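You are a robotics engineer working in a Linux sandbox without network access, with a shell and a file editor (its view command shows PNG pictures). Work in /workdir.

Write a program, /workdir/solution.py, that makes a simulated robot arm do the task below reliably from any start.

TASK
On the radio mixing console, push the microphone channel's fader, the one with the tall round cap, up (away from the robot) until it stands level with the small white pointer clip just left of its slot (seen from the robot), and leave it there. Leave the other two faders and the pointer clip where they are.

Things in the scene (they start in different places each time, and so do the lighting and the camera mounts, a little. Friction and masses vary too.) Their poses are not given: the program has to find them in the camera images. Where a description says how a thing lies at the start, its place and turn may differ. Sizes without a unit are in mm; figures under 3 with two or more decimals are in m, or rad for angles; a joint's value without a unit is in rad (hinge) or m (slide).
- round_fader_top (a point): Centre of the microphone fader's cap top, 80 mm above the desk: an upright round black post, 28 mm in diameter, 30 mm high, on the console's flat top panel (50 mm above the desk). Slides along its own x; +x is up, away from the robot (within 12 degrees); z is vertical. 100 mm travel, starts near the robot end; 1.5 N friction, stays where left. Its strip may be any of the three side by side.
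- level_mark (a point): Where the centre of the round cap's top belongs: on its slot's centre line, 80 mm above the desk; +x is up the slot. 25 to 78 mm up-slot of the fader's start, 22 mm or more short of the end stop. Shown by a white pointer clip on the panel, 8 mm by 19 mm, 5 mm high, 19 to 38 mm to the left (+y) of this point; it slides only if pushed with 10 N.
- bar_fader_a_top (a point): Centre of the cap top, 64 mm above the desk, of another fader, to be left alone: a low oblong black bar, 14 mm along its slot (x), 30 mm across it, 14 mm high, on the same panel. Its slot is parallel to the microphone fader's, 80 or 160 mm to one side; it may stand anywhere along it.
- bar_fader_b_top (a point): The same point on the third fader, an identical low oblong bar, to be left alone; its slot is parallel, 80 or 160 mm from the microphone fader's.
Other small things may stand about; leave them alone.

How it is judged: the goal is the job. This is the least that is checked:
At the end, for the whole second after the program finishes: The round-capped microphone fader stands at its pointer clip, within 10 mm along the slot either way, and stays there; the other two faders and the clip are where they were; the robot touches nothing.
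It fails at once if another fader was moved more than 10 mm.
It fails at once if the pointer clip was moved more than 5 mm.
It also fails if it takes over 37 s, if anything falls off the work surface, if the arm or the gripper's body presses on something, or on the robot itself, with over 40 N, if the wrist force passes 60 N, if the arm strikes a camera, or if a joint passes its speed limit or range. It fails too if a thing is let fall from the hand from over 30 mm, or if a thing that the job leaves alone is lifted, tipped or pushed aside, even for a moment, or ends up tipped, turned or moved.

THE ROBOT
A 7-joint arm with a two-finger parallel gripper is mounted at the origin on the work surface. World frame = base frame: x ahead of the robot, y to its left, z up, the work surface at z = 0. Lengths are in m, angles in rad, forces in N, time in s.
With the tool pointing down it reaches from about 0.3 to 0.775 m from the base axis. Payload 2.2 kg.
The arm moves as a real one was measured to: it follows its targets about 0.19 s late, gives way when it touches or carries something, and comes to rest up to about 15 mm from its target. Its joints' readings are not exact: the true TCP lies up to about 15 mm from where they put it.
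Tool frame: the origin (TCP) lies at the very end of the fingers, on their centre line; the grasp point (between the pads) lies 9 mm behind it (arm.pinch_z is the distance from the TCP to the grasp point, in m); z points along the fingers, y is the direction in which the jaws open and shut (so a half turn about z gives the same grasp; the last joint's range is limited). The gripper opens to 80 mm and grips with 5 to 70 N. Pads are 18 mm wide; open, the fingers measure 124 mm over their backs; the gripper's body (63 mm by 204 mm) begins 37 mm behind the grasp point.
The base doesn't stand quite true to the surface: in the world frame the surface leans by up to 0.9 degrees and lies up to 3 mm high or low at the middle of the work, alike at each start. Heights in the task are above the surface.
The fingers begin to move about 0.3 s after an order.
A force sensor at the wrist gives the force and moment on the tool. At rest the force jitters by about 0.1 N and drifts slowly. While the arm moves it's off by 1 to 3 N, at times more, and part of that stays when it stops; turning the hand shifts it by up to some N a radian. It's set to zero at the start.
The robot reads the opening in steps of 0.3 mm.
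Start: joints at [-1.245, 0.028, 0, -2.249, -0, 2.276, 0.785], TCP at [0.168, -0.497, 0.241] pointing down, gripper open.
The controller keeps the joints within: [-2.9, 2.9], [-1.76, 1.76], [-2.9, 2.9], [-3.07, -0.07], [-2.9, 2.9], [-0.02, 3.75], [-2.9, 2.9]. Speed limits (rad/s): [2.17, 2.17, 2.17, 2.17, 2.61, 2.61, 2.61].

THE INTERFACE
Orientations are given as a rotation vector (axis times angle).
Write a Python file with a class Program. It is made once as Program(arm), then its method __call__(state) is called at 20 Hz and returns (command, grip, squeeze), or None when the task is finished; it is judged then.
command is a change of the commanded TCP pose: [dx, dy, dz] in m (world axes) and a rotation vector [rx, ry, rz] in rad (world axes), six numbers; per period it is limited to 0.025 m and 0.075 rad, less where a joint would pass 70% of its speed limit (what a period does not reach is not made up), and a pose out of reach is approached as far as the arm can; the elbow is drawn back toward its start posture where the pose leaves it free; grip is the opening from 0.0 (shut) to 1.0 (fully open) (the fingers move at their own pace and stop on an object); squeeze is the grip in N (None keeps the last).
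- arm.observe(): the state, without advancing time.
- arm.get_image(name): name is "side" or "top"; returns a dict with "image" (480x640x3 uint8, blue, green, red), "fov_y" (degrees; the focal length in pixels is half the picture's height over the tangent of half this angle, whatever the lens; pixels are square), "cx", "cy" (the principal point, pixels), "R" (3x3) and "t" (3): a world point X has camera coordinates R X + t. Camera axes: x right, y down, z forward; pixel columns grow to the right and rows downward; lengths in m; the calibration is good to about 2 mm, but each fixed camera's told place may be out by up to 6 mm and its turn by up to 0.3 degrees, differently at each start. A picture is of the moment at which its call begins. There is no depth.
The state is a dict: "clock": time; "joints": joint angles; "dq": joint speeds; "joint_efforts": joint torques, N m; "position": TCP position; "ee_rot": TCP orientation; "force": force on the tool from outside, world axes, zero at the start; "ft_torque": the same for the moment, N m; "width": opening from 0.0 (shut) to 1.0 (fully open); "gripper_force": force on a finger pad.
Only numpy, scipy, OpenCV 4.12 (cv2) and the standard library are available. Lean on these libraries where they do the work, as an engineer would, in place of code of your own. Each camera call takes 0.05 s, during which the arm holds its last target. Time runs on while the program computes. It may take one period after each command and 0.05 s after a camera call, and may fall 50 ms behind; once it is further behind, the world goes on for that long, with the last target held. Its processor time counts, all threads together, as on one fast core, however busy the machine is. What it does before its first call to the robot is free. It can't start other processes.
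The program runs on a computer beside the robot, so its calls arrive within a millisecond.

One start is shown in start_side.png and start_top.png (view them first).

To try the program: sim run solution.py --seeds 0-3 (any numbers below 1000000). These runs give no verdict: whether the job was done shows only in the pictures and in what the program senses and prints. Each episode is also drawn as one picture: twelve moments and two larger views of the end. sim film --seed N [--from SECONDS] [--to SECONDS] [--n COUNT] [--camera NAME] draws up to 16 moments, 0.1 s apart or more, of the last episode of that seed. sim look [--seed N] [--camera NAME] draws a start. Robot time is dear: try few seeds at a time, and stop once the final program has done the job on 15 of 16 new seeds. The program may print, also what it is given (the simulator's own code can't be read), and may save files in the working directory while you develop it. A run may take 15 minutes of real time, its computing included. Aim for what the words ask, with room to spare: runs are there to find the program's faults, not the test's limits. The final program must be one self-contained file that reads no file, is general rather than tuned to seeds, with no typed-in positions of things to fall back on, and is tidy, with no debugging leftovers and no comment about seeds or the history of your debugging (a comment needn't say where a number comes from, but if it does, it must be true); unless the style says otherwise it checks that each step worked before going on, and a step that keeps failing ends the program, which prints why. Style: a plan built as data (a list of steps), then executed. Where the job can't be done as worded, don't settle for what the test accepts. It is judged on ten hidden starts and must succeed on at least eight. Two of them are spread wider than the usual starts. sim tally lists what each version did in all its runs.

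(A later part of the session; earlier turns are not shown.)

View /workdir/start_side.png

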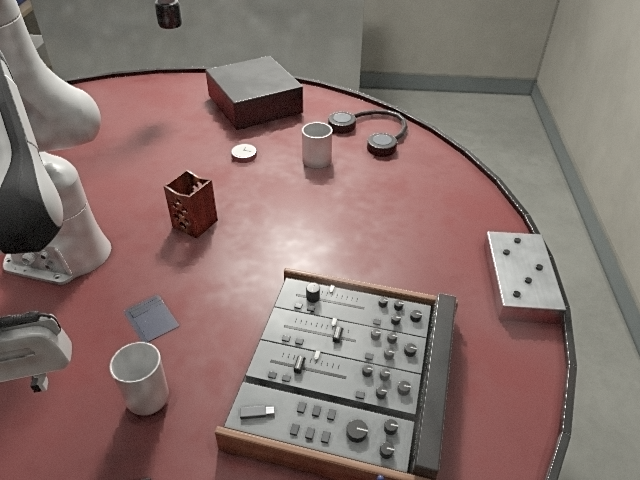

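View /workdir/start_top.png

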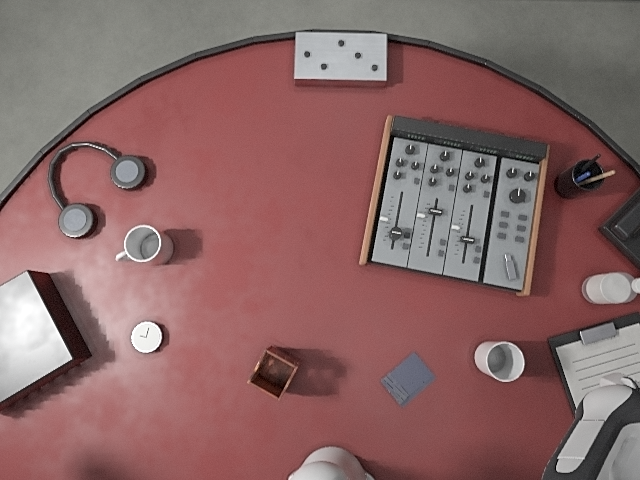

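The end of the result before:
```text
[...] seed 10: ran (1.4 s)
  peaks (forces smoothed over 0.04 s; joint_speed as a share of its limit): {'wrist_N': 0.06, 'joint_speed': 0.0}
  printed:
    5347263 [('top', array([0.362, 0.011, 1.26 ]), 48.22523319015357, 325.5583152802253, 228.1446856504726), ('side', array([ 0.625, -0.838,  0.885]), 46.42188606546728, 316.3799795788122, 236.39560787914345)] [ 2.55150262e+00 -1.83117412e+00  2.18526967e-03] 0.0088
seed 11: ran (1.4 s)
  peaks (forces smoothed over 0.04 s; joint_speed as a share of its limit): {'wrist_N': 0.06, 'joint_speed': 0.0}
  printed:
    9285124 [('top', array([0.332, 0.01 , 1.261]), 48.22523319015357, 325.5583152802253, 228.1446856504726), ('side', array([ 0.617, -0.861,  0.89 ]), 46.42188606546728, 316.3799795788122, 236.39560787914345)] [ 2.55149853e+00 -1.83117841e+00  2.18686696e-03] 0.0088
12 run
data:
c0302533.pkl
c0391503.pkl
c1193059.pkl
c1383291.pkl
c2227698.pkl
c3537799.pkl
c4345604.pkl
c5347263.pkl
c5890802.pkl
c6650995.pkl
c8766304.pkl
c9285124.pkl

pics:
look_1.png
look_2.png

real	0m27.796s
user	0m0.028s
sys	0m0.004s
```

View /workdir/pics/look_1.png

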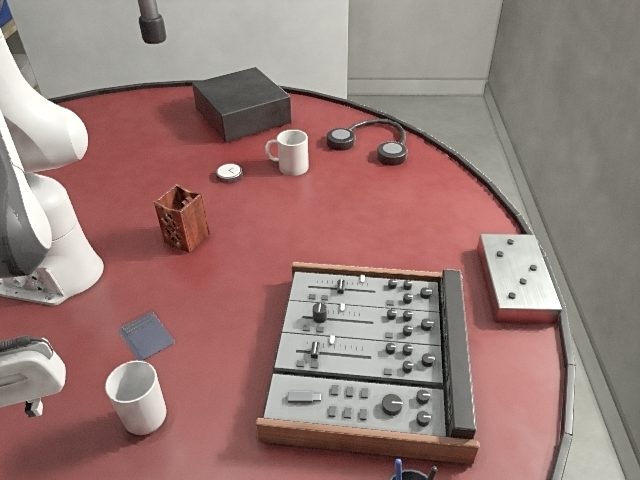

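```bash
cd /workdir; cat > rect.py <<'E'
import pickle,glob,numpy as np,cv2
keys="8766304 4345604 5890802 0391503 2227698 0302533 1193059 3537799 1383291 6650995 5347263 9285124".split()
def load(i): return pickle.load(open('data/c%s.pkl'%keys[i],'rb'))
def rect(c,z,x0=.33,x1=.80,y0=-.55,y1=.0,r=.001):
    X,Y=np.meshgrid(np.arange(x1,x0,-r),np.arange(y1,y0,-r),indexing='ij')
    P=np.stack([X,Y,0*X+z],-1)@np.array(c['R']).T+c['t'];f=240/np.tan(np.radians(c['fov_y'])/2)
    return cv2.remap(c['image'],(f*P[...,0]/P[...,2]+c['cx']).astype('f4'),(f*P[...,1]/P[...,2]+c['cy']).astype('f4'),cv2.INTER_CUBIC)
if __name__=='__main__':
  for n in('top','side'):
    im=[rect(load(i)[n],.05) for i in range(12)]
    cv2.imwrite('r_%s.png'%n,np.vstack([np.hstack(im[k:k+4]) for k in(0,4,8)]))
  print(load(0)['top'].keys(),load(0)['st'])
E
python3 rect.py
```

View /workdir/r_top.png

View /workdir/r_side.png

```text
dict_keys(['image', 'fov_y', 'cx', 'cy', 'R', 't']) {'clock': 0.0, 'joints': array([-1.24509670e+00,  2.66181268e-02,  1.06495514e-04, -2.24813166e+00,
       -8.56656424e-08,  2.27645971e+00,  7.85406301e-01]), 'dq': array([-0.00284118, -0.00071444, -0.00209791, -0.00048415,  0.00132778,
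        0.00397921,  0.00040685]), 'joint_efforts': array([  0.15213734, -28.9475821 ,   0.19501666,  20.62998992,
         0.46812702,   2.19794124,  -0.03455209]), 'position': array([ 0.16815737, -0.4977336 ,  0.2419932 ]), 'ee_rot': array([ 2.55149486e+00, -1.83118117e+00,  2.18398197e-03]), 'force': array([0., 0., 0.]), 'ft_torque': array([-0.00190081, -0.00122952, -0.00285913]), 'gripper_force': 0.0, 'width': 0.9994285714285716}
```

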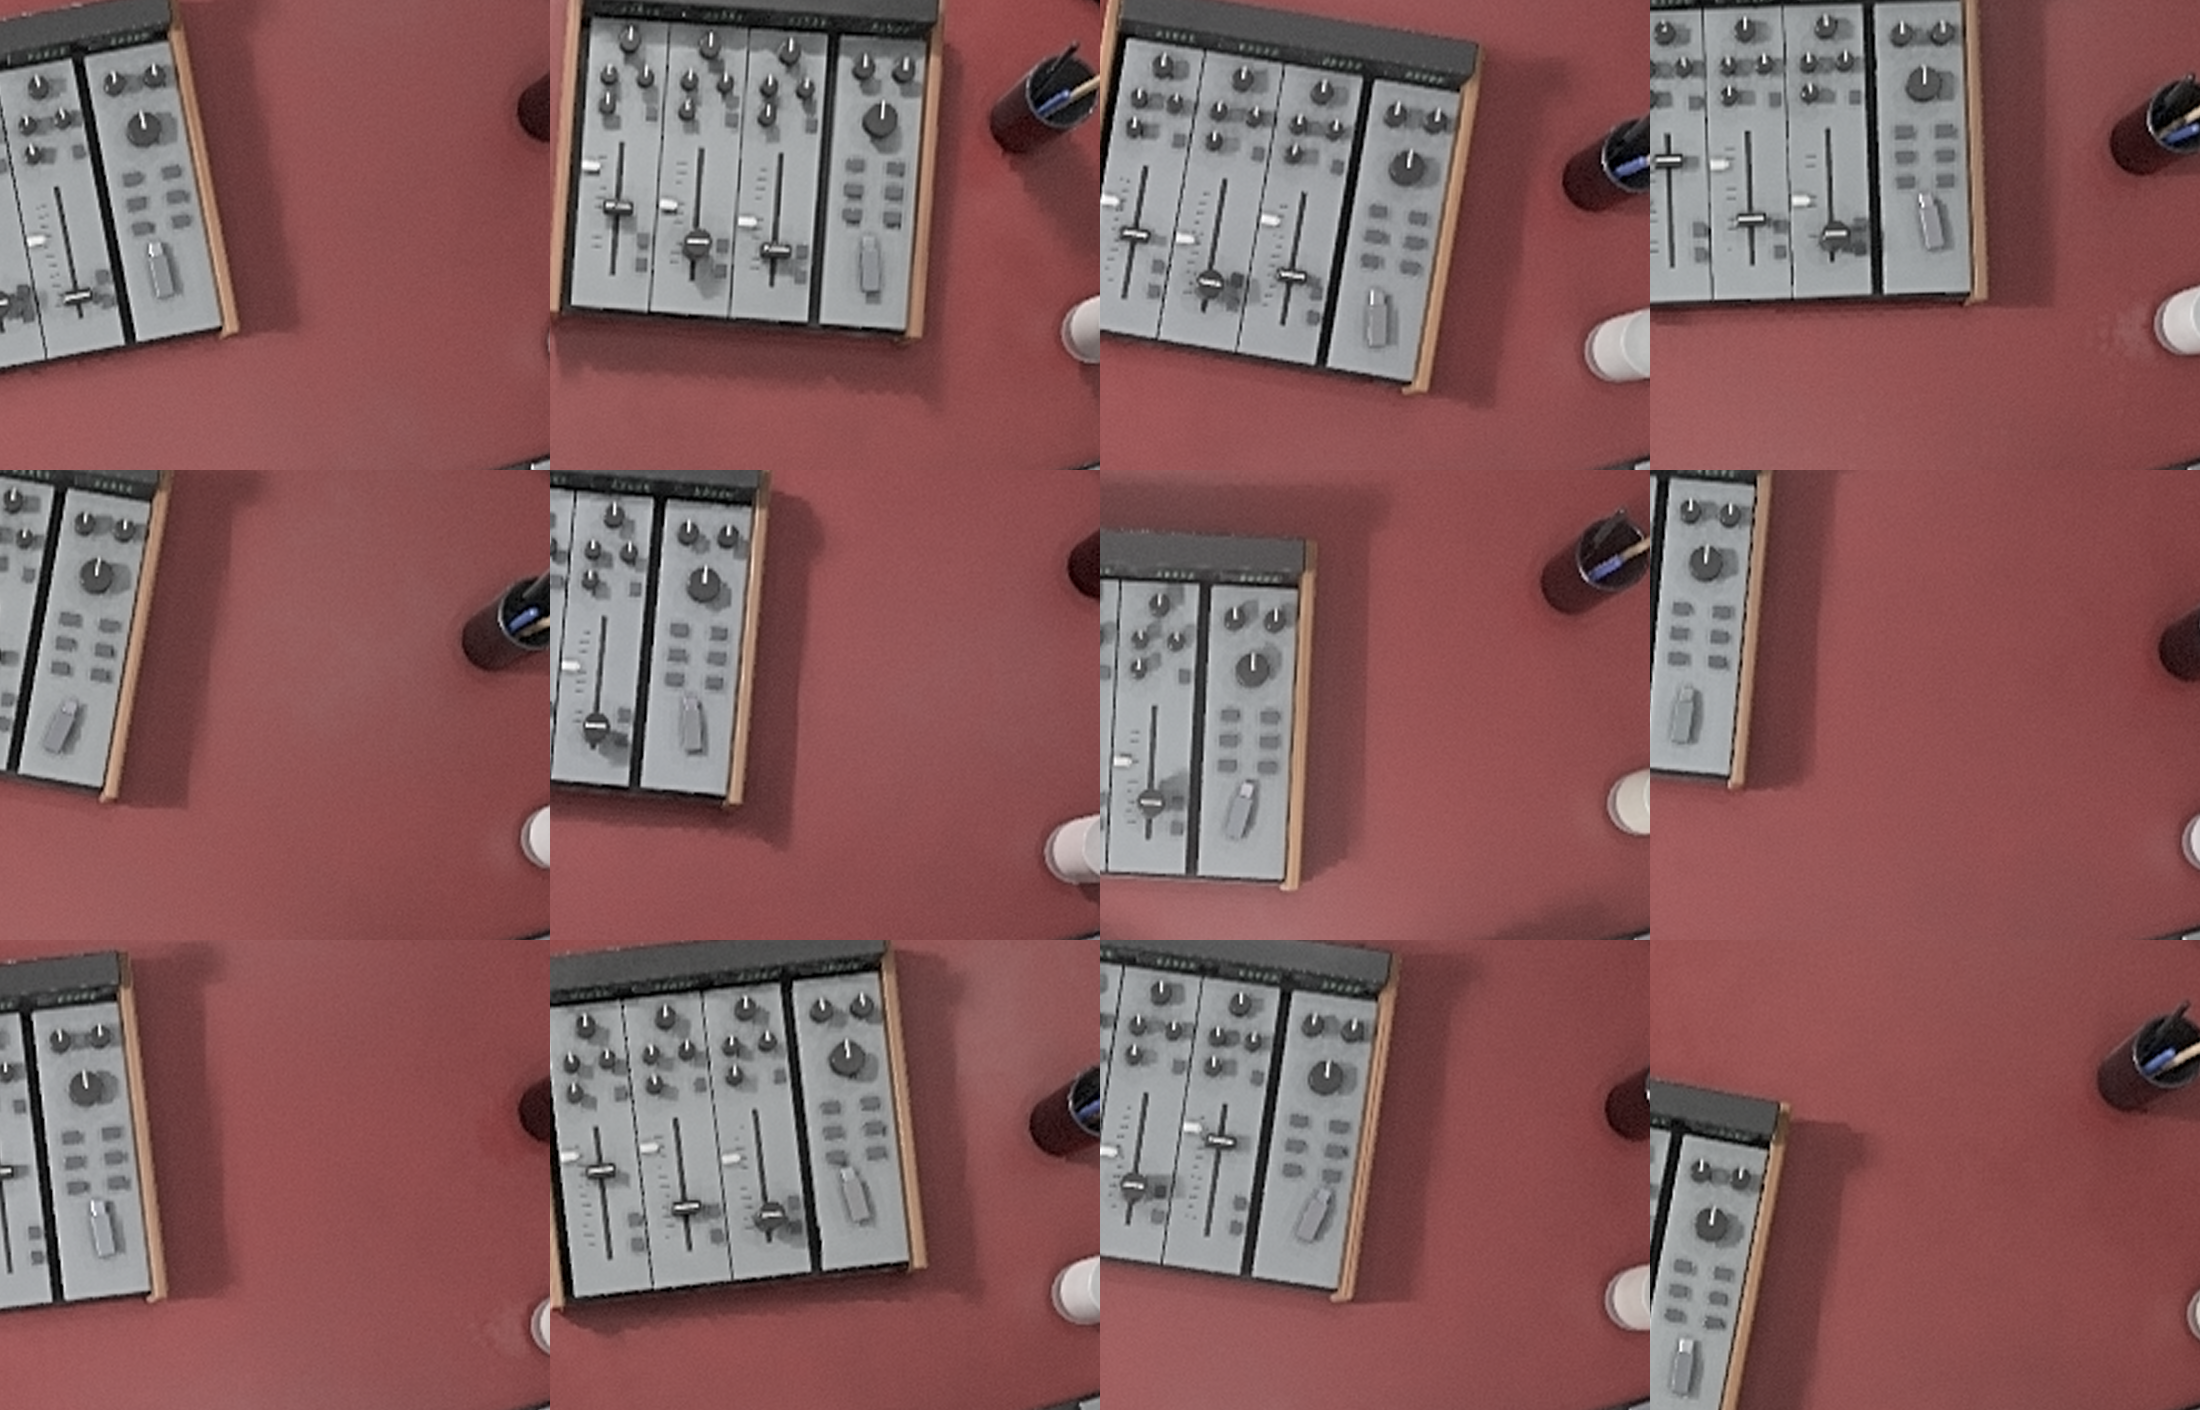

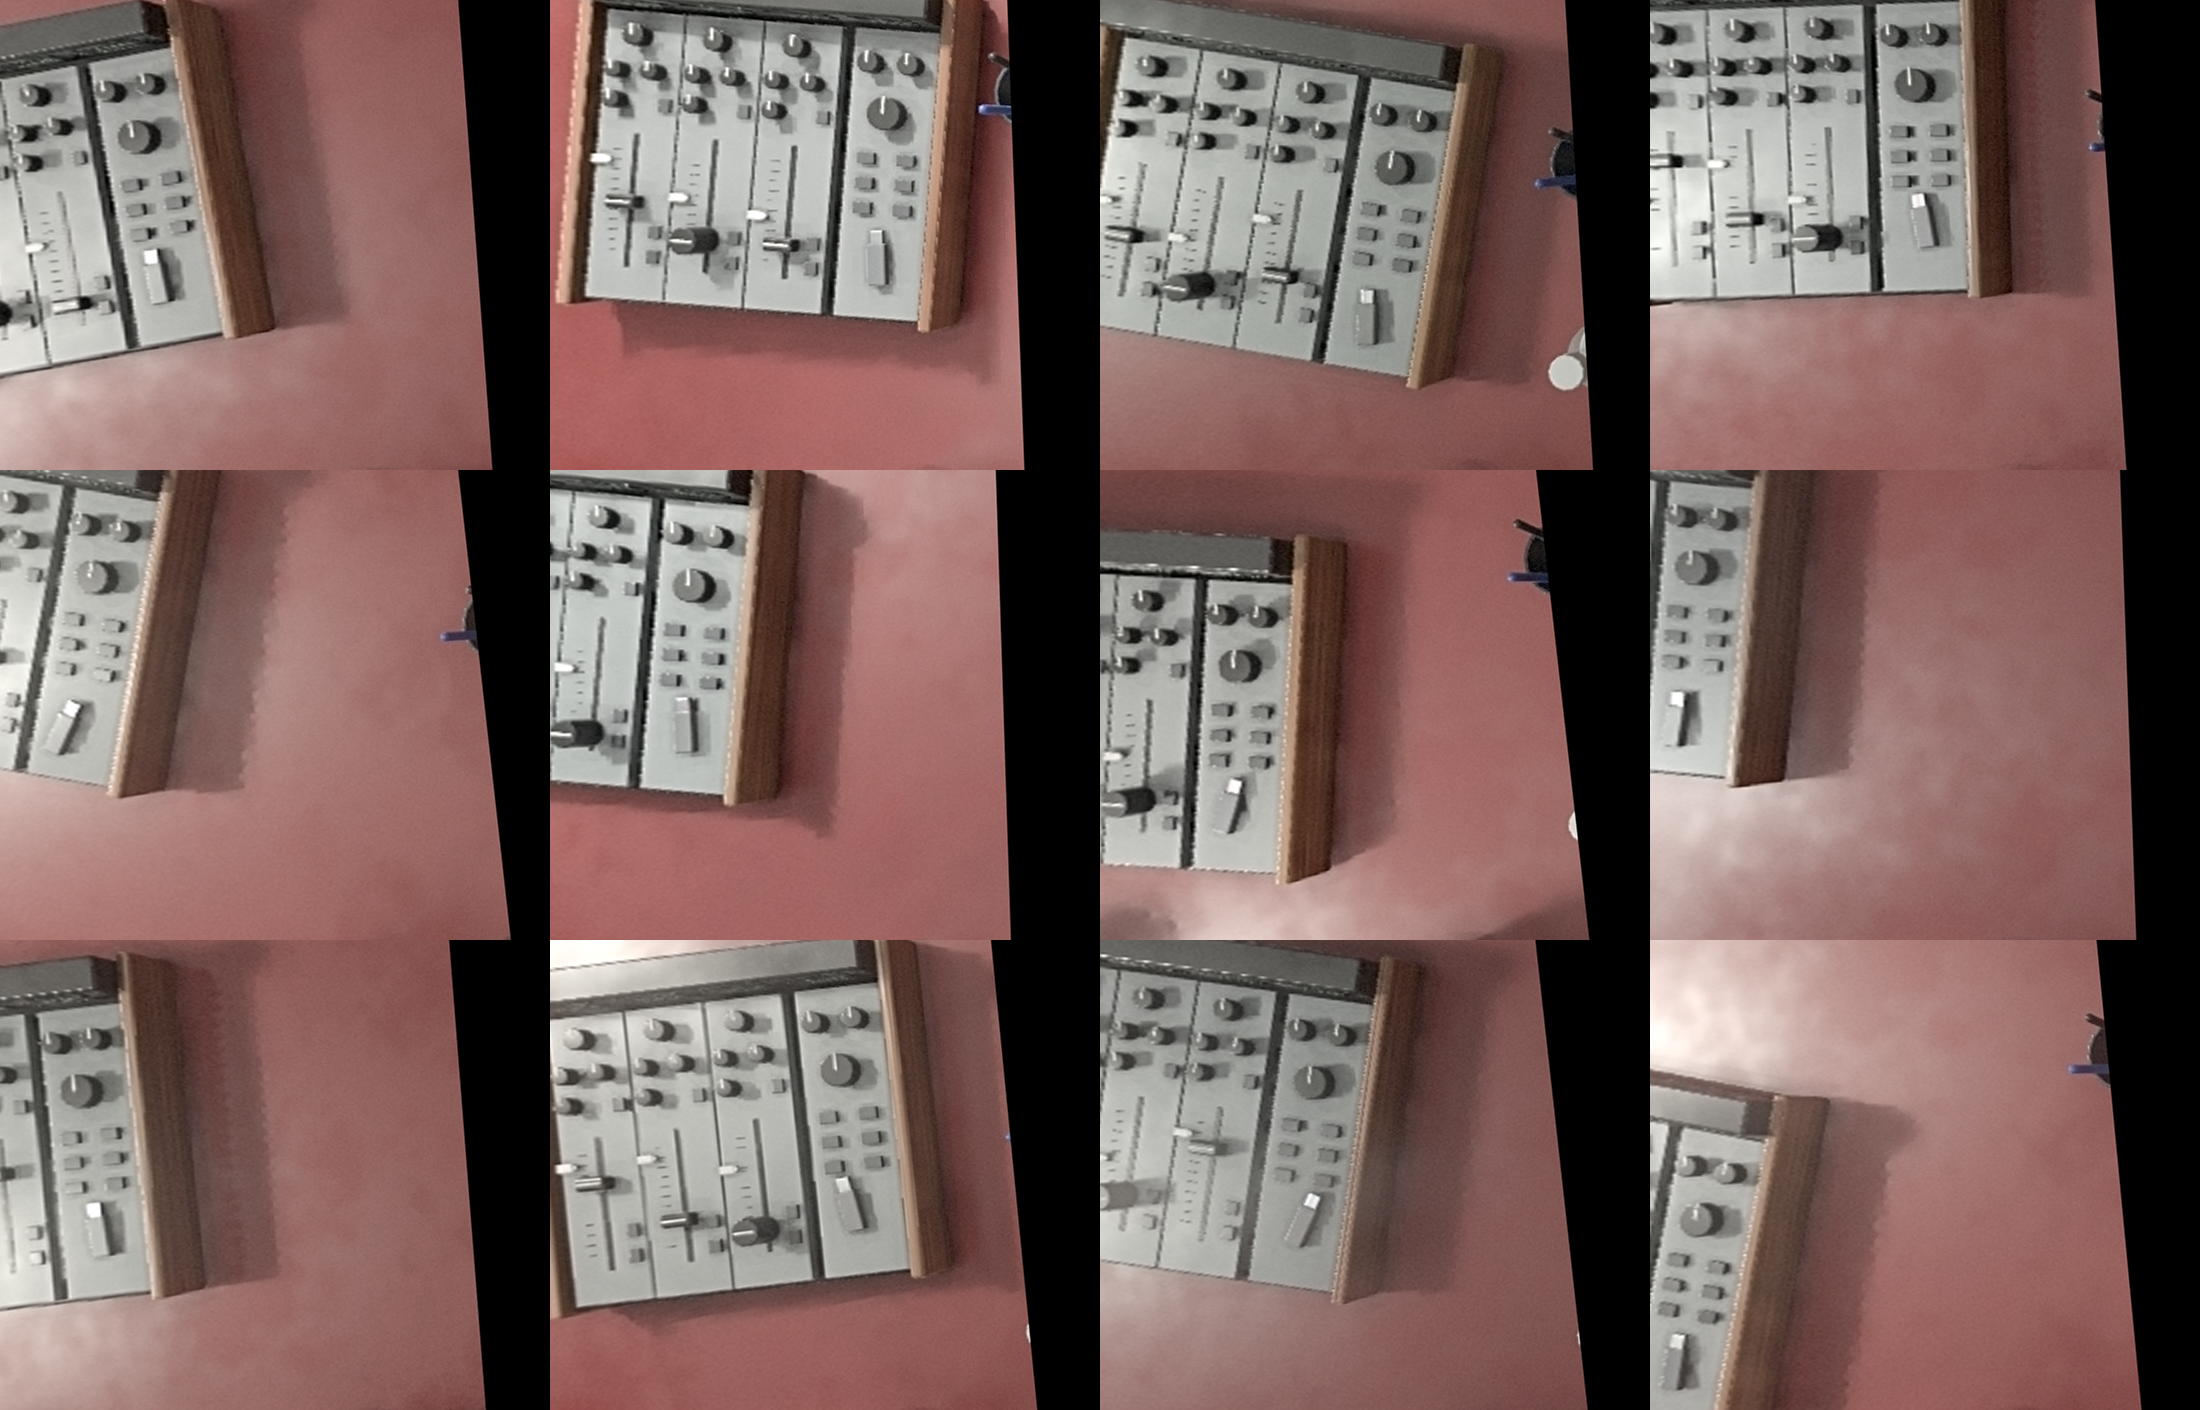

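```bash
cd /workdir; python3 -c "
from rect import *
im=[rect(load(i)['top'],.05,.2,.9,-.5,.5,.002) for i in range(12)]
cv2.imwrite('r_top.png',np.vstack([np.hstack(im[k:k+4]) for k in(0,4,8)]))
cv2.imwrite('z.png',rect(load(1)['top'],.05,.45,.83,-.42,.02,.00033))
"
```

View /workdir/r_top.png

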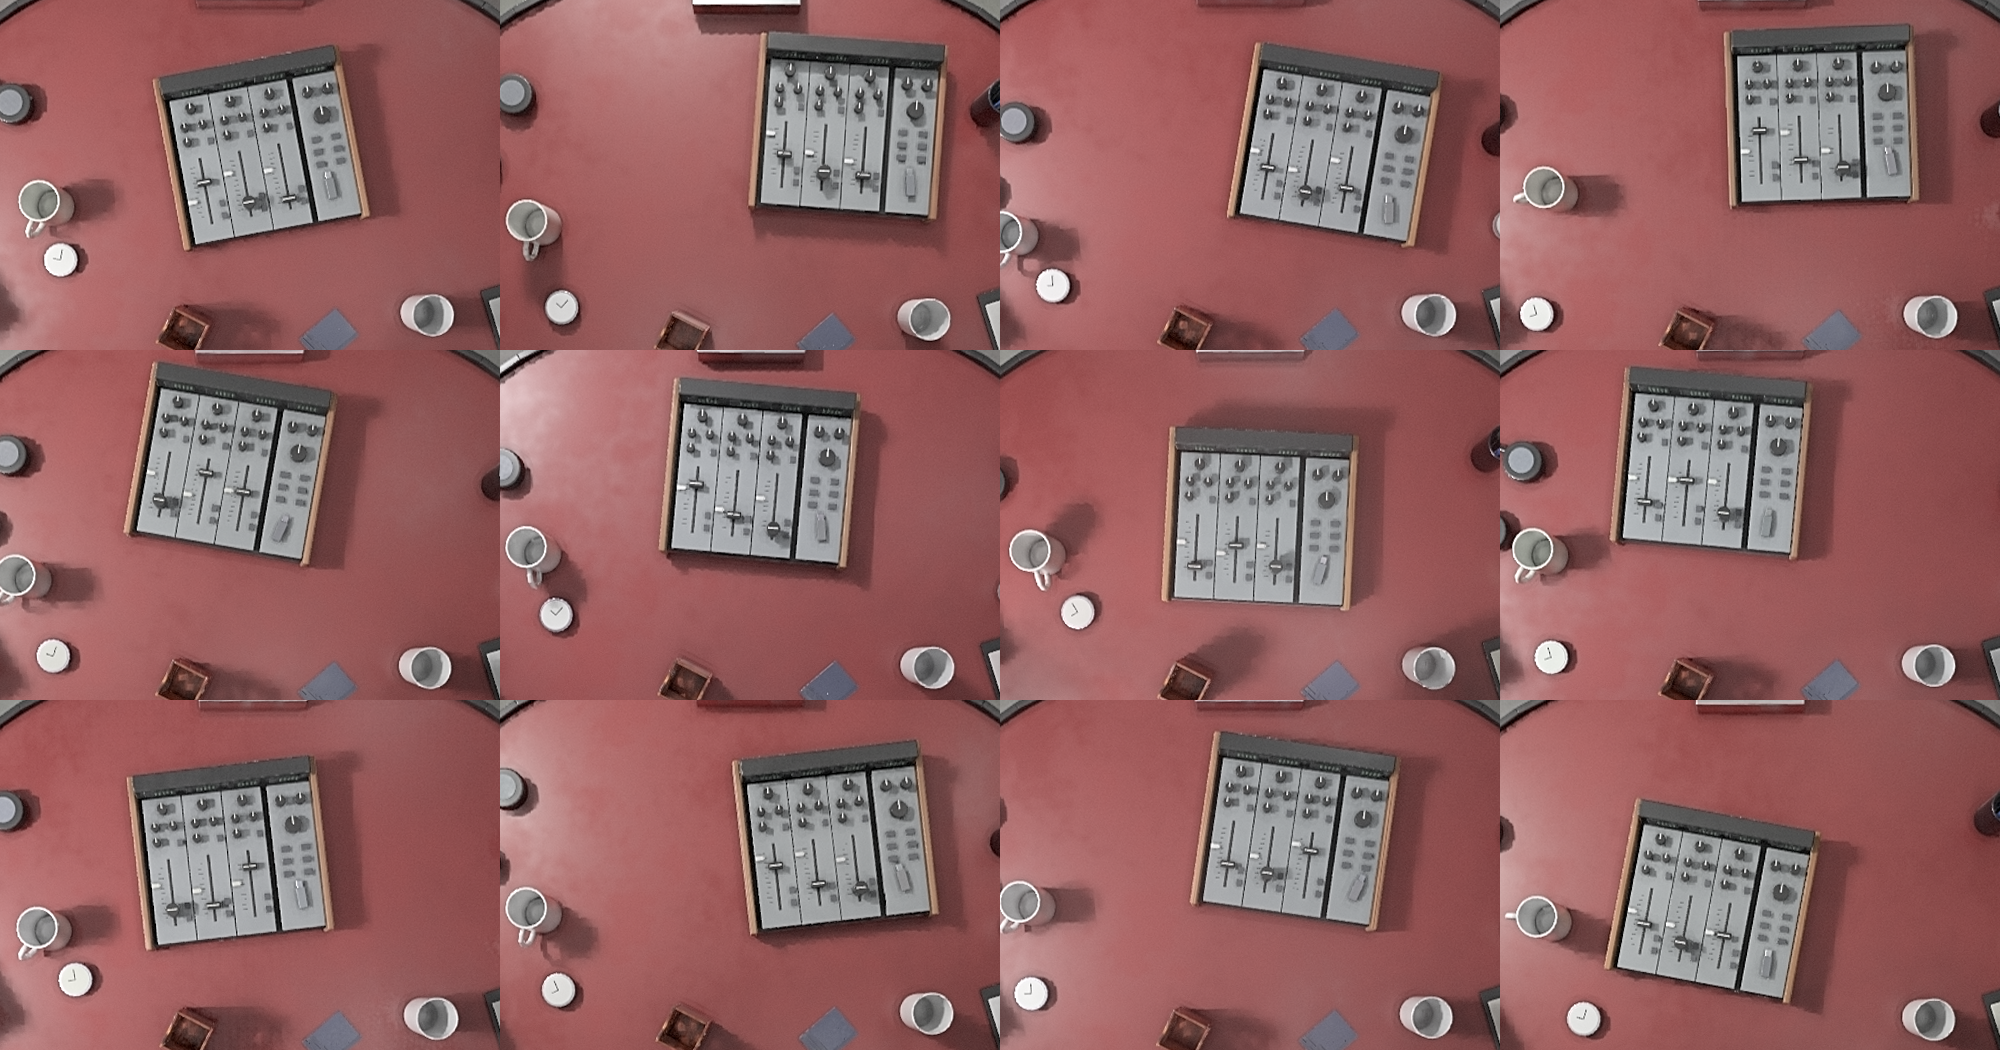

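```bash
cd /workdir; cat > lay.py <<'E'
from rect import *
def view(c,pose,z,u0,u1,v0,v1,r):
    U,V=np.meshgrid(np.arange(u1,u0,-r),np.arange(v1,v0,-r),indexing='ij');x,y,a=pose
    P=np.stack([x+U*np.cos(a)-V*np.sin(a),y+U*np.sin(a)+V*np.cos(a),0*U+z],-1)@np.array(c['R']).T+c['t'];f=240/np.tan(np.radians(c['fov_y'])/2)
    return cv2.remap(c['image'],(f*P[...,0]/P[...,2]+c['cx']).astype('f4'),(f*P[...,1]/P[...,2]+c['cy']).astype('f4'),cv2.INTER_CUBIC)
from scipy.optimize import minimize
g=lambda x:cv2.cvtColor(x,cv2.COLOR_BGR2GRAY).astype('f4')
p0=(.604,-.0995,.012);B=(-.11,.19,-.22,.13)
T=g(view(load(3)['top'],p0,.05,*B,.002));ims=[]
for i in range(12):
    c=load(i)['top'];best=(-1,)
    for a in np.radians(np.arange(-14,15,1)):
        m=cv2.matchTemplate(g(view(c,(.55,0,a),.05,-.35,.35,-.5,.5,.002)),T,cv2.TM_CCOEFF_NORMED);_,s,_,l=cv2.minMaxLoc(m)
        u=.35-l[1]*.002-.19;v=.5-l[0]*.002-.13
        if s>best[0]:best=(s,(.55+u*np.cos(a)-v*np.sin(a),u*np.sin(a)+v*np.cos(a),a))
    r=minimize(lambda p:-np.corrcoef(g(view(c,p,.05,*B,.002)).ravel(),T.ravel())[0,1],best[1],method='Nelder-Mead',options=dict(initial_simplex=np.array(best[1])+np.vstack([np.zeros(3),np.diag([.002,.002,.01])])))
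    print(i,r.x.round(4),r.fun);ims.append(view(c,r.x,.05,-.15,.25,-.25,.15,.0004))
m=np.median(ims,0).astype('u1')
for k in range(0,1000,50):
    cv2.putText(m,str(round(250-k*.4)),(0,k+4),0,.4,(0,255,255));cv2.line(m,(30,k),(45,k),(0,255,255));cv2.putText(m,str(round(150-k*.4)),(k-10,12),0,.4,(0,255,255));cv2.line(m,(k,15),(k,30),(0,255,255))
cv2.imwrite('z.png',m)
E
python3 lay.py
```

View /workdir/z.png

```text
0 [0.5347 0.0106 0.1647] -0.8899045800538947
1 [ 0.5875 -0.1465 -0.0936] -0.7958939806783666
2 [ 0.5565 -0.1141 -0.1875] -0.8887421892642727
3 [ 0.604  -0.0995  0.012 ] -0.9999839520283127
4 [ 0.6197  0.0936 -0.1896] -0.7988838125503865
5 [ 0.5953  0.0308 -0.1079] -0.851801506510906
6 [ 0.5037  0.0285 -0.0673] -0.8178471353100806
7 [ 0.6168  0.1277 -0.1077] -0.8334004754794445
8 [0.5265 0.0774 0.0945] -0.8645544605199241
9 [ 0.5571 -0.1321  0.0869] -0.9054400375235803
10 [ 0.583  -0.0369 -0.1604] -0.856365955918478
11 [ 0.4453  0.1304 -0.2058] -0.8295345045643254
```

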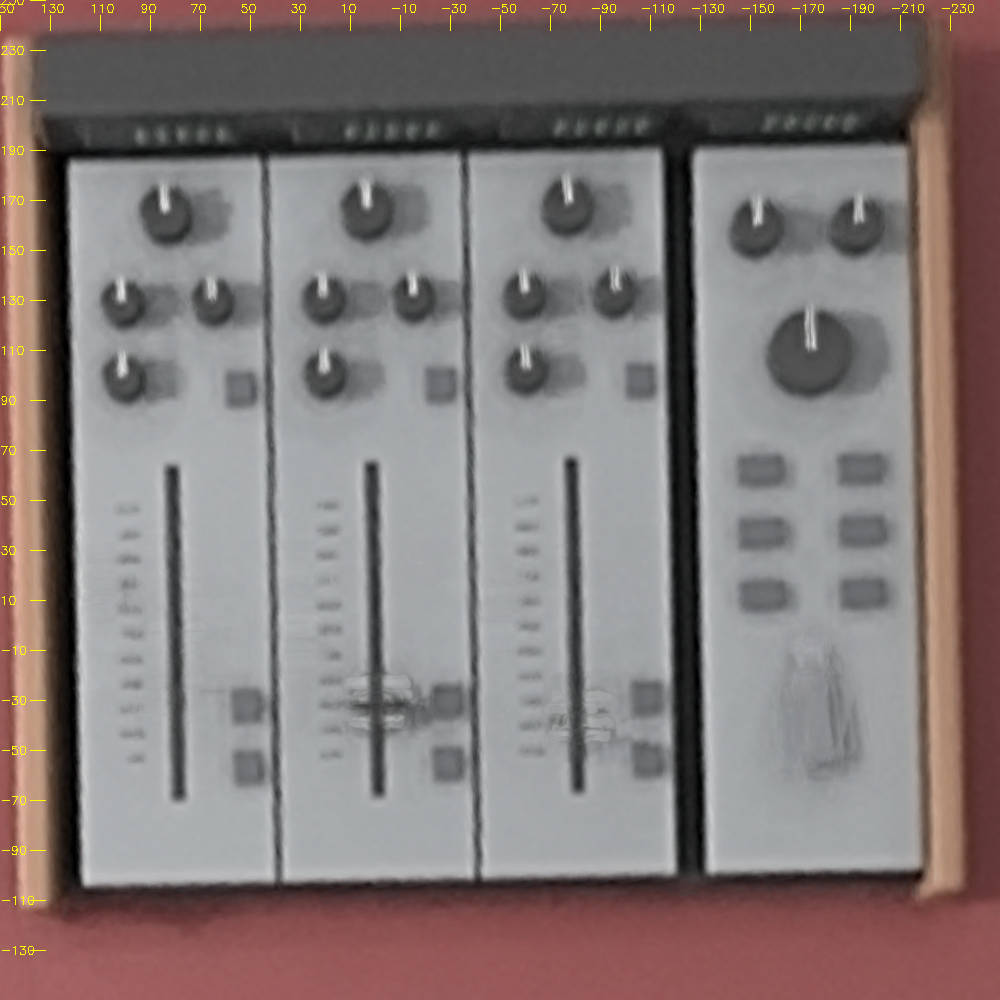

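```bash
cd /workdir; cat > vis.py <<'E'
from dataclasses import dataclass

import cv2
import numpy as np
from scipy.ndimage import gaussian_filter1d
from scipy.optimize import minimize
from scipy.spatial.transform import Rotation

# Heights above the desk and sizes, m.
PANEL_Z, CLIP_Z, BAR_Z, CAP_Z = 0.050, 0.055, 0.064, 0.080
CAP_RADIUS = 0.014
STRIPS = (0.080, 0.0, -0.080)       # the slots' centre lines, left to right
HALF_TRAVEL = 0.050


class StepFailed(Exception):
    """A step did not achieve what it is there for."""


# ---------------------------------------------------------------- vision

@dataclass
class Frame:
    """A frame on the console: u up the slots, v to the left, origin mid-way along the middle slot."""
    x: float
    y: float
    yaw: float

    @property
    def axes(self):
        return Rotation.from_euler("z", self.yaw).as_matrix()

    def to_world(self, uvz):
        return np.asarray(uvz) @ self.axes.T + (self.x, self.y, 0.0)

    def from_world(self, xyz):
        return (np.asarray(xyz) - (self.x, self.y, 0.0)) @ self.axes


class Picture:
    """The grey mean of a few shots of one camera, with its calibration."""

    def __init__(self, shots):
        shot = shots[0]
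        self.grey = np.mean([cv2.cvtColor(s["image"], cv2.COLOR_BGR2GRAY) for s in shots], 0, np.float32)
        focal = self.grey.shape[0] / 2 / np.tan(np.radians(shot["fov_y"]) / 2)
        lens = np.array([[focal, 0, shot["cx"]], [0, focal, shot["cy"]], [0, 0, 1]])
        self.projection = lens @ np.column_stack([shot["R"], shot["t"]])

    def plan_view(self, frame, z, us, vs):
        """Resample the level plane at height z on an even grid: rows are us, columns are vs."""
        to_world = np.zeros((4, 3))
        to_world[:3, 0] = frame.axes[:, 1] * (vs[1] - vs[0])
        to_world[:3, 1] = frame.axes[:, 0] * (us[1] - us[0])
        to_world[:, 2] = *frame.to_world((us[0], vs[0], z)), 1.0
        return cv2.warpPerspective(self.grey, self.projection @ to_world, (len(vs), len(us)),
                                   flags=cv2.INTER_LINEAR | cv2.WARP_INVERSE_MAP)


def span(low, high, step):
    return np.linspace(low, high, round((high - low) / step) + 1)


def panel_drawing(step):
    """The console's fixed markings as a grey plan view, with the grid it is drawn on."""
    us, vs = span(-0.108, 0.196, step), span(-0.212, 0.116, step)
    u, v = np.meshgrid(span(us[0], us[-1], 0.0005), span(vs[0], vs[-1], 0.0005), indexing="ij")
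    u, v = u * 1000, v * 1000
    boxes = [(-106, 0, 10, 500), (195, 0, 10, 500), (0, -125.5, 500, 11), (0, 40, 500, 2), (0, -40, 500, 2)]
    discs = [(160, -155, 11), (160, -196, 11), (110, -176, 17)]
    for slot in np.multiply(STRIPS, 1000):
        boxes.append((0, slot, 134, 5))
        discs += [(165, slot, 11), (130, slot + 18, 9), (130, slot - 18, 9), (99, slot + 18, 9)]
    dark = np.zeros(u.shape, bool)
    for at_u, at_v, length, width in boxes:
        dark |= (abs(u - at_u) < length / 2) & (abs(v - at_v) < width / 2)
    for at_u, at_v, radius in discs:
        dark |= np.hypot(u - at_u, v - at_v) < radius
    stride = round(step / 0.0005)
    return cv2.GaussianBlur(np.float32(~dark), (0, 0), stride * 0.6)[::stride, ::stride].copy(), us, vs


COARSE_DRAWING, FINE_DRAWING = panel_drawing(0.004), panel_drawing(0.002)


def correlation(view, drawing):
    return float(cv2.matchTemplate(view, drawing, cv2.TM_CCOEFF_NORMED)[0, 0])


def refine_console(picture, guess):
    """Fit the panel drawing to the picture near a guess; returns the frame and the match, up to 1."""
    drawing, us, vs = FINE_DRAWING
    start = np.array([guess.x, guess.y, guess.yaw])
    fit = minimize(lambda p: -correlation(picture.plan_view(Frame(*p), PANEL_Z, us, vs), drawing),
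                   start, method="Nelder-Mead",
                   options=dict(initial_simplex=np.vstack([start, start + np.diag([0.003, 0.003, 0.015])]),
                                xatol=2e-4, fatol=1e-4))
    return Frame(*fit.x), -fit.fun


def search_console(picture, around, reach, turns):
    """Find the panel within reach of a frame, trying the given turns from it."""
    drawing, us, vs = COARSE_DRAWING
    wide_us, wide_vs = (span(s[0] - reach, s[-1] + reach, s[1] - s[0]) for s in (us, vs))
    candidates = []
    for turn in turns:
        frame = Frame(around.x, around.y, around.yaw + turn)
        scores = cv2.matchTemplate(picture.plan_view(frame, PANEL_Z, wide_us, wide_vs), drawing, cv2.TM_CCOEFF_NORMED)
        _, score, _, (column, row) = cv2.minMaxLoc(scores)
        x, y, _ = frame.to_world((wide_us[row] - us[0], wide_vs[column] - vs[0], 0.0))
        candidates.append((score, Frame(x, y, frame.yaw)))
    return refine_console(picture, max(candidates, key=lambda c: c[0])[1])


def find_cap(picture, console, slot, z):
    """Find a cap whose top is at height z by the white line across it.

    Returns its place along the slot, the line's contrast, and how dark it is where only a round
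    cap reaches; the last two as shares of the panel's brightness.
    """
    us, vs = span(-0.075, 0.075, 0.0005), span(-0.009, 0.009, 0.001)
    view = picture.plan_view(console, z, us, slot + vs)
    panel = np.percentile(view, 75)
    profile = gaussian_filter1d(view.mean(1), 1.0) / panel
    line = profile - np.maximum(np.roll(profile, 8), np.roll(profile, -8))
    line[abs(us) > HALF_TRAVEL + 0.006] = -1.0
    row = int(np.argmax(line))
    rim = max(profile[row + 19:row + 23].mean(), profile[row - 22:row - 18].mean())
    return us[row], line[row], 1.0 - rim


def find_clip(picture, console, slot):
    """Find the white clip left of a slot; returns its place along the slot and its contrast."""
    us, vs = span(-0.075, 0.075, 0.0005), span(0.024, 0.034, 0.001)
    profile = picture.plan_view(console, CLIP_Z, us, slot + vs).mean(1)
    profile = gaussian_filter1d(profile, 4.0) / np.median(profile)
    peak = profile - np.maximum(np.roll(profile, 18), np.roll(profile, -18))
    peak[abs(us) > HALF_TRAVEL + 0.006] = -1.0
    near = abs(us - us[np.argmax(peak)]) < 0.008
    weight = np.clip(profile - (profile[near].max() - peak.max() / 2), 0.0, None) * near
    return np.average(us, weights=weight + 1e-12), peak.max()
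E
cat > t1.py <<'E'
from vis import *
from rect import load
import time
ims=[]
for i in range(12):
    d=load(i);p=Picture([d['top']]);t=time.process_time()
    c,s=search_console(p,Frame(.53,0,0),.36,np.radians(np.arange(-20,21,2)));t=time.process_time()-t
    c2,s2=search_console(Picture([d['side']]),c,.028,[0])
    print(i,np.round([c.x,c.y,c.yaw,s,t],3),'side',np.round([c2.x-c.x,c2.y-c.y,c2.yaw-c.yaw,s2],4))
    us,vs=span(-.08,.08,.0005),span(-.12,.13,.0005)
    im=cv2.cvtColor(p.plan_view(c,CAP_Z,us,vs).astype('u1'),8)
    for sl in STRIPS:
        a=find_cap(p,c,sl,CAP_Z);b=find_clip(p,c,sl);print('    ',np.round(a,4),np.round(b,4))
        cv2.circle(im,(round((sl+.12)*2000),round((a[0]+.08)*2000)),28,(0,0,255) if a[2]>.35 else (0,255,0))
    ims.append(im[::-1,::-1])
cv2.imwrite('z.png',np.vstack([np.hstack(ims[k:k+3]) for k in(0,3,6,9)]))
E
python3 t1.py
```

View /workdir/z.png

```text
0 [0.533 0.011 0.181 0.801 0.529] side [-0.0061 -0.0035  0.001   0.6543]
     [0.013  0.741  0.2411] [-0.0185  0.3494]
     [-0.041   0.7396  0.4581] [0.0257 0.3906]
     [-0.048   0.7875  0.2335] [0.0171 0.3807]
1 [ 0.585 -0.146 -0.075  0.74   0.322] side [ 0.0075 -0.014  -0.0039  0.7385]
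     [-0.003   0.3902  0.2356] [0.0411 0.349 ]
     [-0.032   0.7545  0.3816] [0.0082 0.3671]
     [-0.034   0.4471  0.2724] [-0.0032  0.4016]
2 [ 0.555 -0.113 -0.168  0.794  0.34 ] side [0.002  0.0036 0.0009 0.6716]
     [-0.0075  0.7561  0.2561] [0.0261 0.4056]
     [-0.042   0.699   0.4659] [0.001 0.398]
     [-0.0215  0.7433  0.2447] [0.0334 0.4252]
3 [ 0.602 -0.099  0.031  0.789  0.351] side [ 0.0016 -0.0008 -0.0036  0.6501]
     [0.0335 0.8422 0.2352] [-0.0015  0.4116]
     [-0.0265  0.7366  0.2305] [0.0334 0.3738]
     [-0.0435  0.7196  0.4762] [-0.0048  0.4383]
4 [ 0.618  0.095 -0.174  0.783  0.316] side [-0.0006 -0.0079 -0.0009  0.5707]
     [-0.037   0.6176  0.4564] [0.0181 0.3064]
     [0.031  0.5615 0.2297] [-0.0116  0.32  ]
     [0.007  0.6144 0.2317] [0.0103 0.3312]
5 [ 0.594  0.032 -0.092  0.789  0.423] side [-0.001   0.0017  0.0045  0.7703]
     [0.026  0.683  0.2162] [0.0213 0.3584]
     [-0.0275  0.5713  0.2264] [-0.0149  0.357 ]
     [-0.0475  0.7716  0.497 ] [0.0146 0.3504]
6 [ 0.502  0.029 -0.051  0.767  0.467] side [ 0.0057  0.0044 -0.0023  0.669 ]
     [-0.0405  0.5539  0.2468] [0.0092 0.3306]
     [0.0045 0.6223 0.2441] [-0.0093  0.2976]
     [-0.0325  0.4924  0.3953] [0.0088 0.3054]
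7 [ 0.615  0.129 -0.091  0.792  0.557] side [-0.0027  0.0011 -0.0018  0.5573]
     [-0.031   0.6178  0.227 ] [0.0199 0.3416]
     [0.0185 0.6603 0.2551] [0.0225 0.4061]
     [-0.039   0.6908  0.4583] [0.0262 0.369 ]
8 [0.525 0.078 0.111 0.794 0.478] side [ 5.000e-04 -4.400e-03 -3.700e-03  5.514e-01]
     [-0.038   0.592   0.4701] [0.016  0.2888]
     [-0.0385  0.6823  0.2491] [-0.0031  0.311 ]
     [0.0295 0.5863 0.2383] [0.0025 0.3259]
9 [ 0.556 -0.132  0.107  0.795  0.545] side [-0.0102 -0.0017  0.0009  0.7419]
     [0.018  0.7226 0.2519] [0.0398 0.362 ]
     [-0.0265  0.7249  0.2531] [0.0398 0.3221]
     [-0.043   0.6324  0.4926] [0.0204 0.3383]
10 [ 0.582 -0.036 -0.144  0.784  0.638] side [-0.0041  0.0047 -0.0011  0.5791]
     [-0.025   0.6469  0.242 ] [0.011  0.3788]
     [-0.031   0.6073  0.4154] [0.0027 0.3822]
     [0.024  0.6688 0.2603] [0.0384 0.3971]
11 [ 0.444  0.131 -0.188  0.788  0.6  ] side [ 0.0062  0.0022 -0.0014  0.6359]
     [-0.0075  0.6716  0.2639] [0.0153 0.3333]
     [-0.03    0.7148  0.4769] [0.0018 0.4257]
     [-0.001   0.7729  0.2343] [0.0014 0.4145]
```

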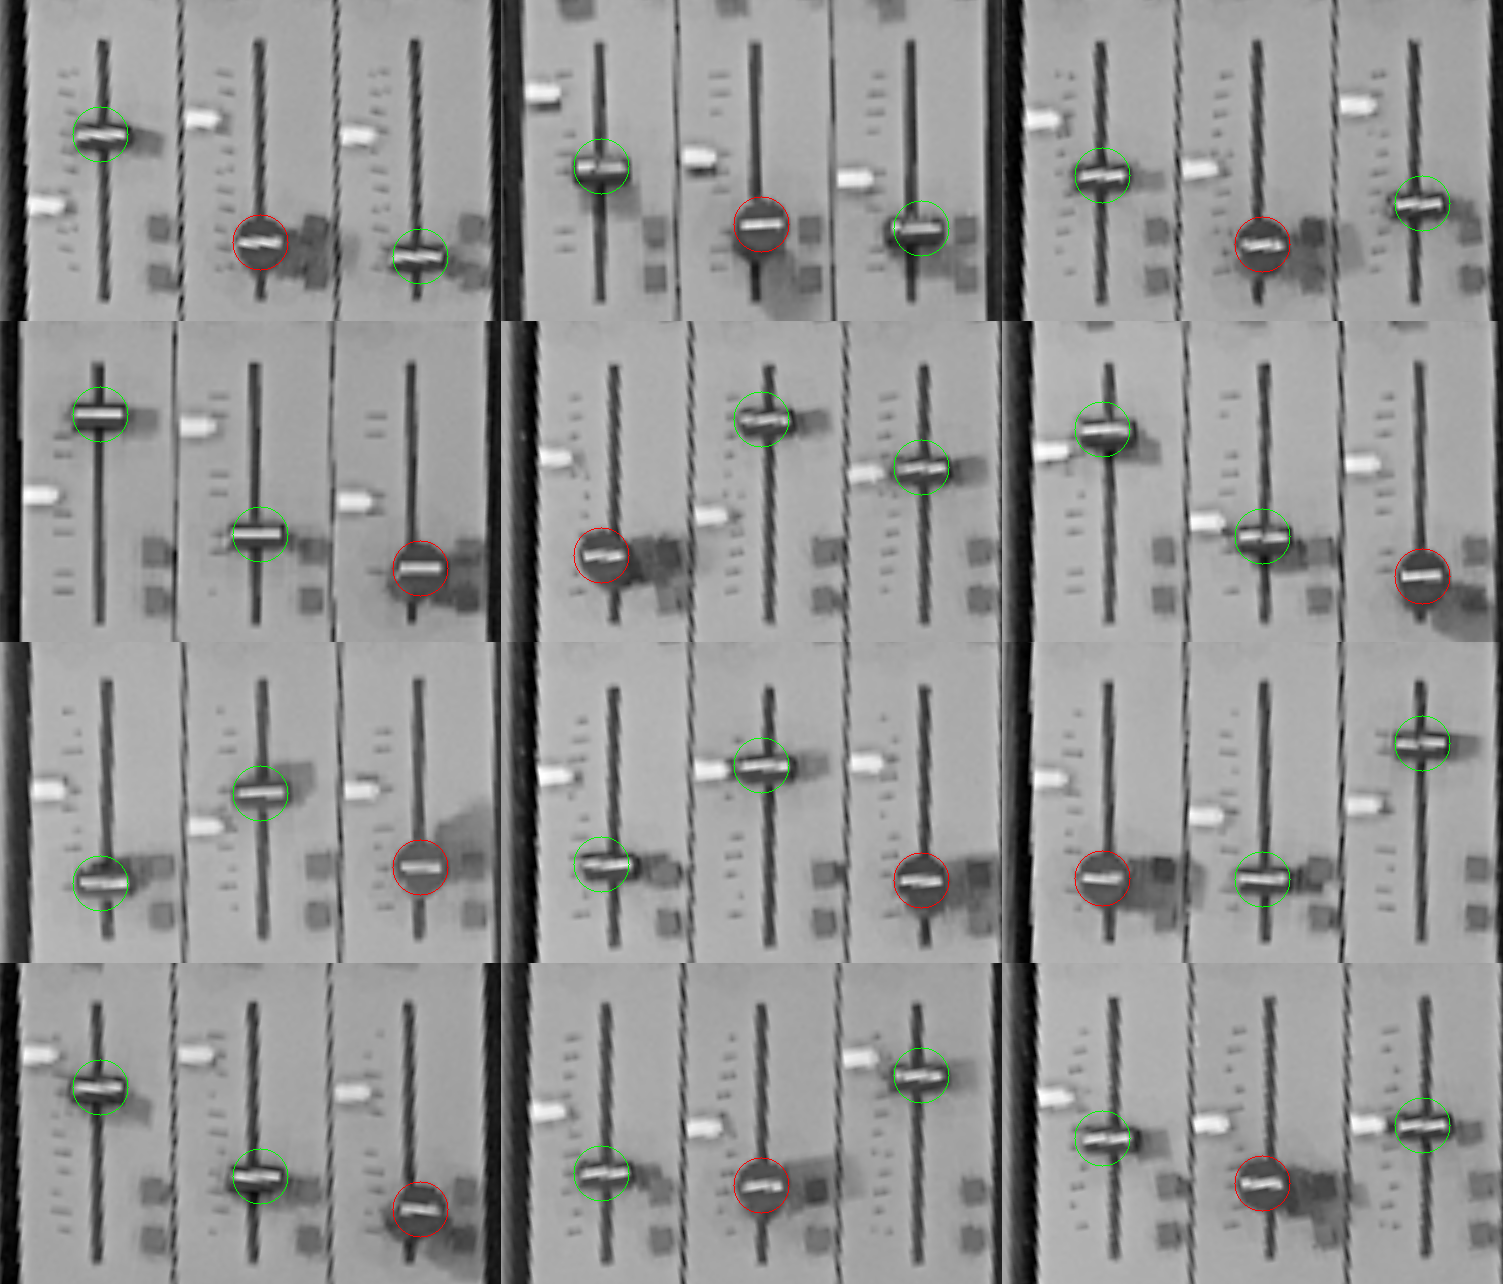

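```bash
cd /workdir; cat vis.py > exp.py; cat >> exp.py <<'E'

import pickle
class Program:
    def __init__(s,arm):
        s.arm=arm;s.g=s.run();s.grip=1.0;s.log=[];s.shots={}
    def __call__(s,st):
        s.st=st
        c=next(s.g,None)
        if c is None:
            pickle.dump((s.log,s.shots,s.info),open('/workdir/data/e%d.pkl'%s.key,'wb'));return None
        s.cmd=s.cmd+c[:3]
        s.log.append(np.r_[st['clock'],st['position'],s.cmd,st['force'],st['ee_rot'],st['joints']])
        return c,s.grip,20
    def shot(s,name):
        s.shots[name]=dict(side=s.arm.get_image('side'),top=s.arm.get_image('top'),st=s.st)
    def move(s,p,T,turn=np.zeros(3)):
        d=p-s.ref;n=int(T*20);w=np.diff((1-np.cos(np.linspace(0,np.pi,n+1)))/2);s.ref=p.copy()
        for k in w: yield np.r_[d*k,turn*k]
    def wait(s,n):
        for _ in range(n): yield np.zeros(6)
    def settle(s,n):
        yield from s.wait(6)
        for _ in range(n):
            e=s.ref-s.st['position'];r=(s.R*Rotation.from_rotvec(s.st['ee_rot']).inv()).as_rotvec()
            yield np.r_[e,r]*.12
        print('settled',s.st['clock'],((s.ref-s.st['position'])*1e3).round(1),((s.cmd-s.ref)*1e3).round(1),r.round(3))
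    def run(s):
        s.ref=s.st['position'].copy();s.cmd=s.ref.copy();s.shot('start')
        s.key=int(abs(np.sum(s.shots['start']['top']['t']))*1e9)%10**7;print(s.key)
        p=Picture([s.shots['start']['top']])
        c,_=search_console(p,Frame(.53,0,0),.36,np.radians(np.arange(-20,21,2)))
        c2,_=search_console(Picture([s.shots['start']['side']]),c,.028,[0])
        sl=max(STRIPS,key=lambda v:find_cap(p,c,v,CAP_Z)[2]);u=find_cap(p,c,sl,CAP_Z)[0]
        m=Frame((c.x+c2.x)/2,(c.y+c2.y)/2,c.yaw);s.info=dict(c=(c.x,c.y,c.yaw),c2=(c2.x,c2.y,c2.yaw),sl=sl,u=u)
        s.R=Rotation.from_euler('z',c.yaw+np.pi/2)*Rotation.from_euler('x',np.pi)
        turn=(s.R*Rotation.from_rotvec(s.st['ee_rot']).inv()).as_rotvec();print(turn)
        yield from s.move(m.to_world((u,sl,.17)),3.4,turn)
        yield from s.move(m.to_world((u,sl,.11)),.8)
        yield from s.settle(25);s.shot('hover')
        s.grip=0.;yield from s.wait(25);s.shot('shut');s.grip=1.;yield from s.wait(25)
        yield from s.move(m.to_world((u,sl,.075)),.8);yield from s.wait(8)
        f0=s.st['force'][2]
        while s.st['force'][2]-f0<4 and s.st['position'][2]>.025:
            s.ref[2]-=.0008;yield np.r_[0,0,-.0008,0,0,0]
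        print('touch',m.from_world(s.st['position'])-(u,sl,0),s.st['force'])
        s.shot('touch')
        q=s.ref.copy();q[2]=s.st['position'][2]+.014
        yield from s.move(q,.5);yield from s.settle(20);s.shot('up')
        yield from s.move(s.ref+m.axes[:,0]*.05,2);yield from s.settle(20);s.shot('push')
        yield from s.move(s.ref-m.axes[:,0]*.02,.6)
        yield from s.move(s.ref+(0,0,.07),.8);yield from s.wait(5)
E
sim run exp.py --seeds 0-1;ls pics
```

```text
seed 0: ran (20.32 s, 0.42 s of it while the program computed)
  peaks (forces smoothed over 0.04 s; joint_speed as a share of its limit): {'wrist_N': 6.91, 'joint_speed': 0.3}
  printed:
    8766304
    [-6.48568700e-04  2.48594138e-03  2.99715219e+00]
    settled 6.275 [-1.   0.6 -0.3] [-0.   0.8 -1. ] [ 0.004  0.    -0.002]
    touch [-3.93928350e-03 -7.50026006e-05  5.17565647e-02] [-6.07238573 -2.94581198 10.87068615]
    settled 13.875 [ 0.4  0.8 -0.9] [-3.8  2.4  6. ] [0.003 0.001 0.002]
    settled 17.275 [-0.2 -0.5  1. ] [ 4.5  4.3 -4.4] [-0.003 -0.008 -0.005]
seed 1: ran (20.21 s, 0.46 s of it while the program computed)
  peaks (forces smoothed over 0.04 s; joint_speed as a share of its limit): {'wrist_N': 5.53, 'joint_speed': 0.29}
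  printed:
    4345604
    [-3.04113371e-04  2.37576207e-03  2.74053097e+00]
    settled 6.2083 [ 0.4  0.2 -0.7] [ 4.6 -0.4 -2.4] [ 0.003 -0.    -0.002]
    touch [-0.00023113  0.00055211  0.05297615] [-3.01580347  2.30954307  5.73628151]
    settled 13.6583 [-1.3  0.4 -0.5] [-8.6  2.5  5.8] [ 0.     0.002 -0.002]
    settled 17.0583 [-1.6  0.2  1.8] [ 5.  -0.3 -4.5] [-0.001 -0.    -0.001]
seed 0 drawn, picture: /workdir/pics/film_14_0.png
seed 1 drawn, picture: /workdir/pics/film_14_1.png
2 run
film_14_0.png
film_14_1.png
look_1.png
look_2.png
```

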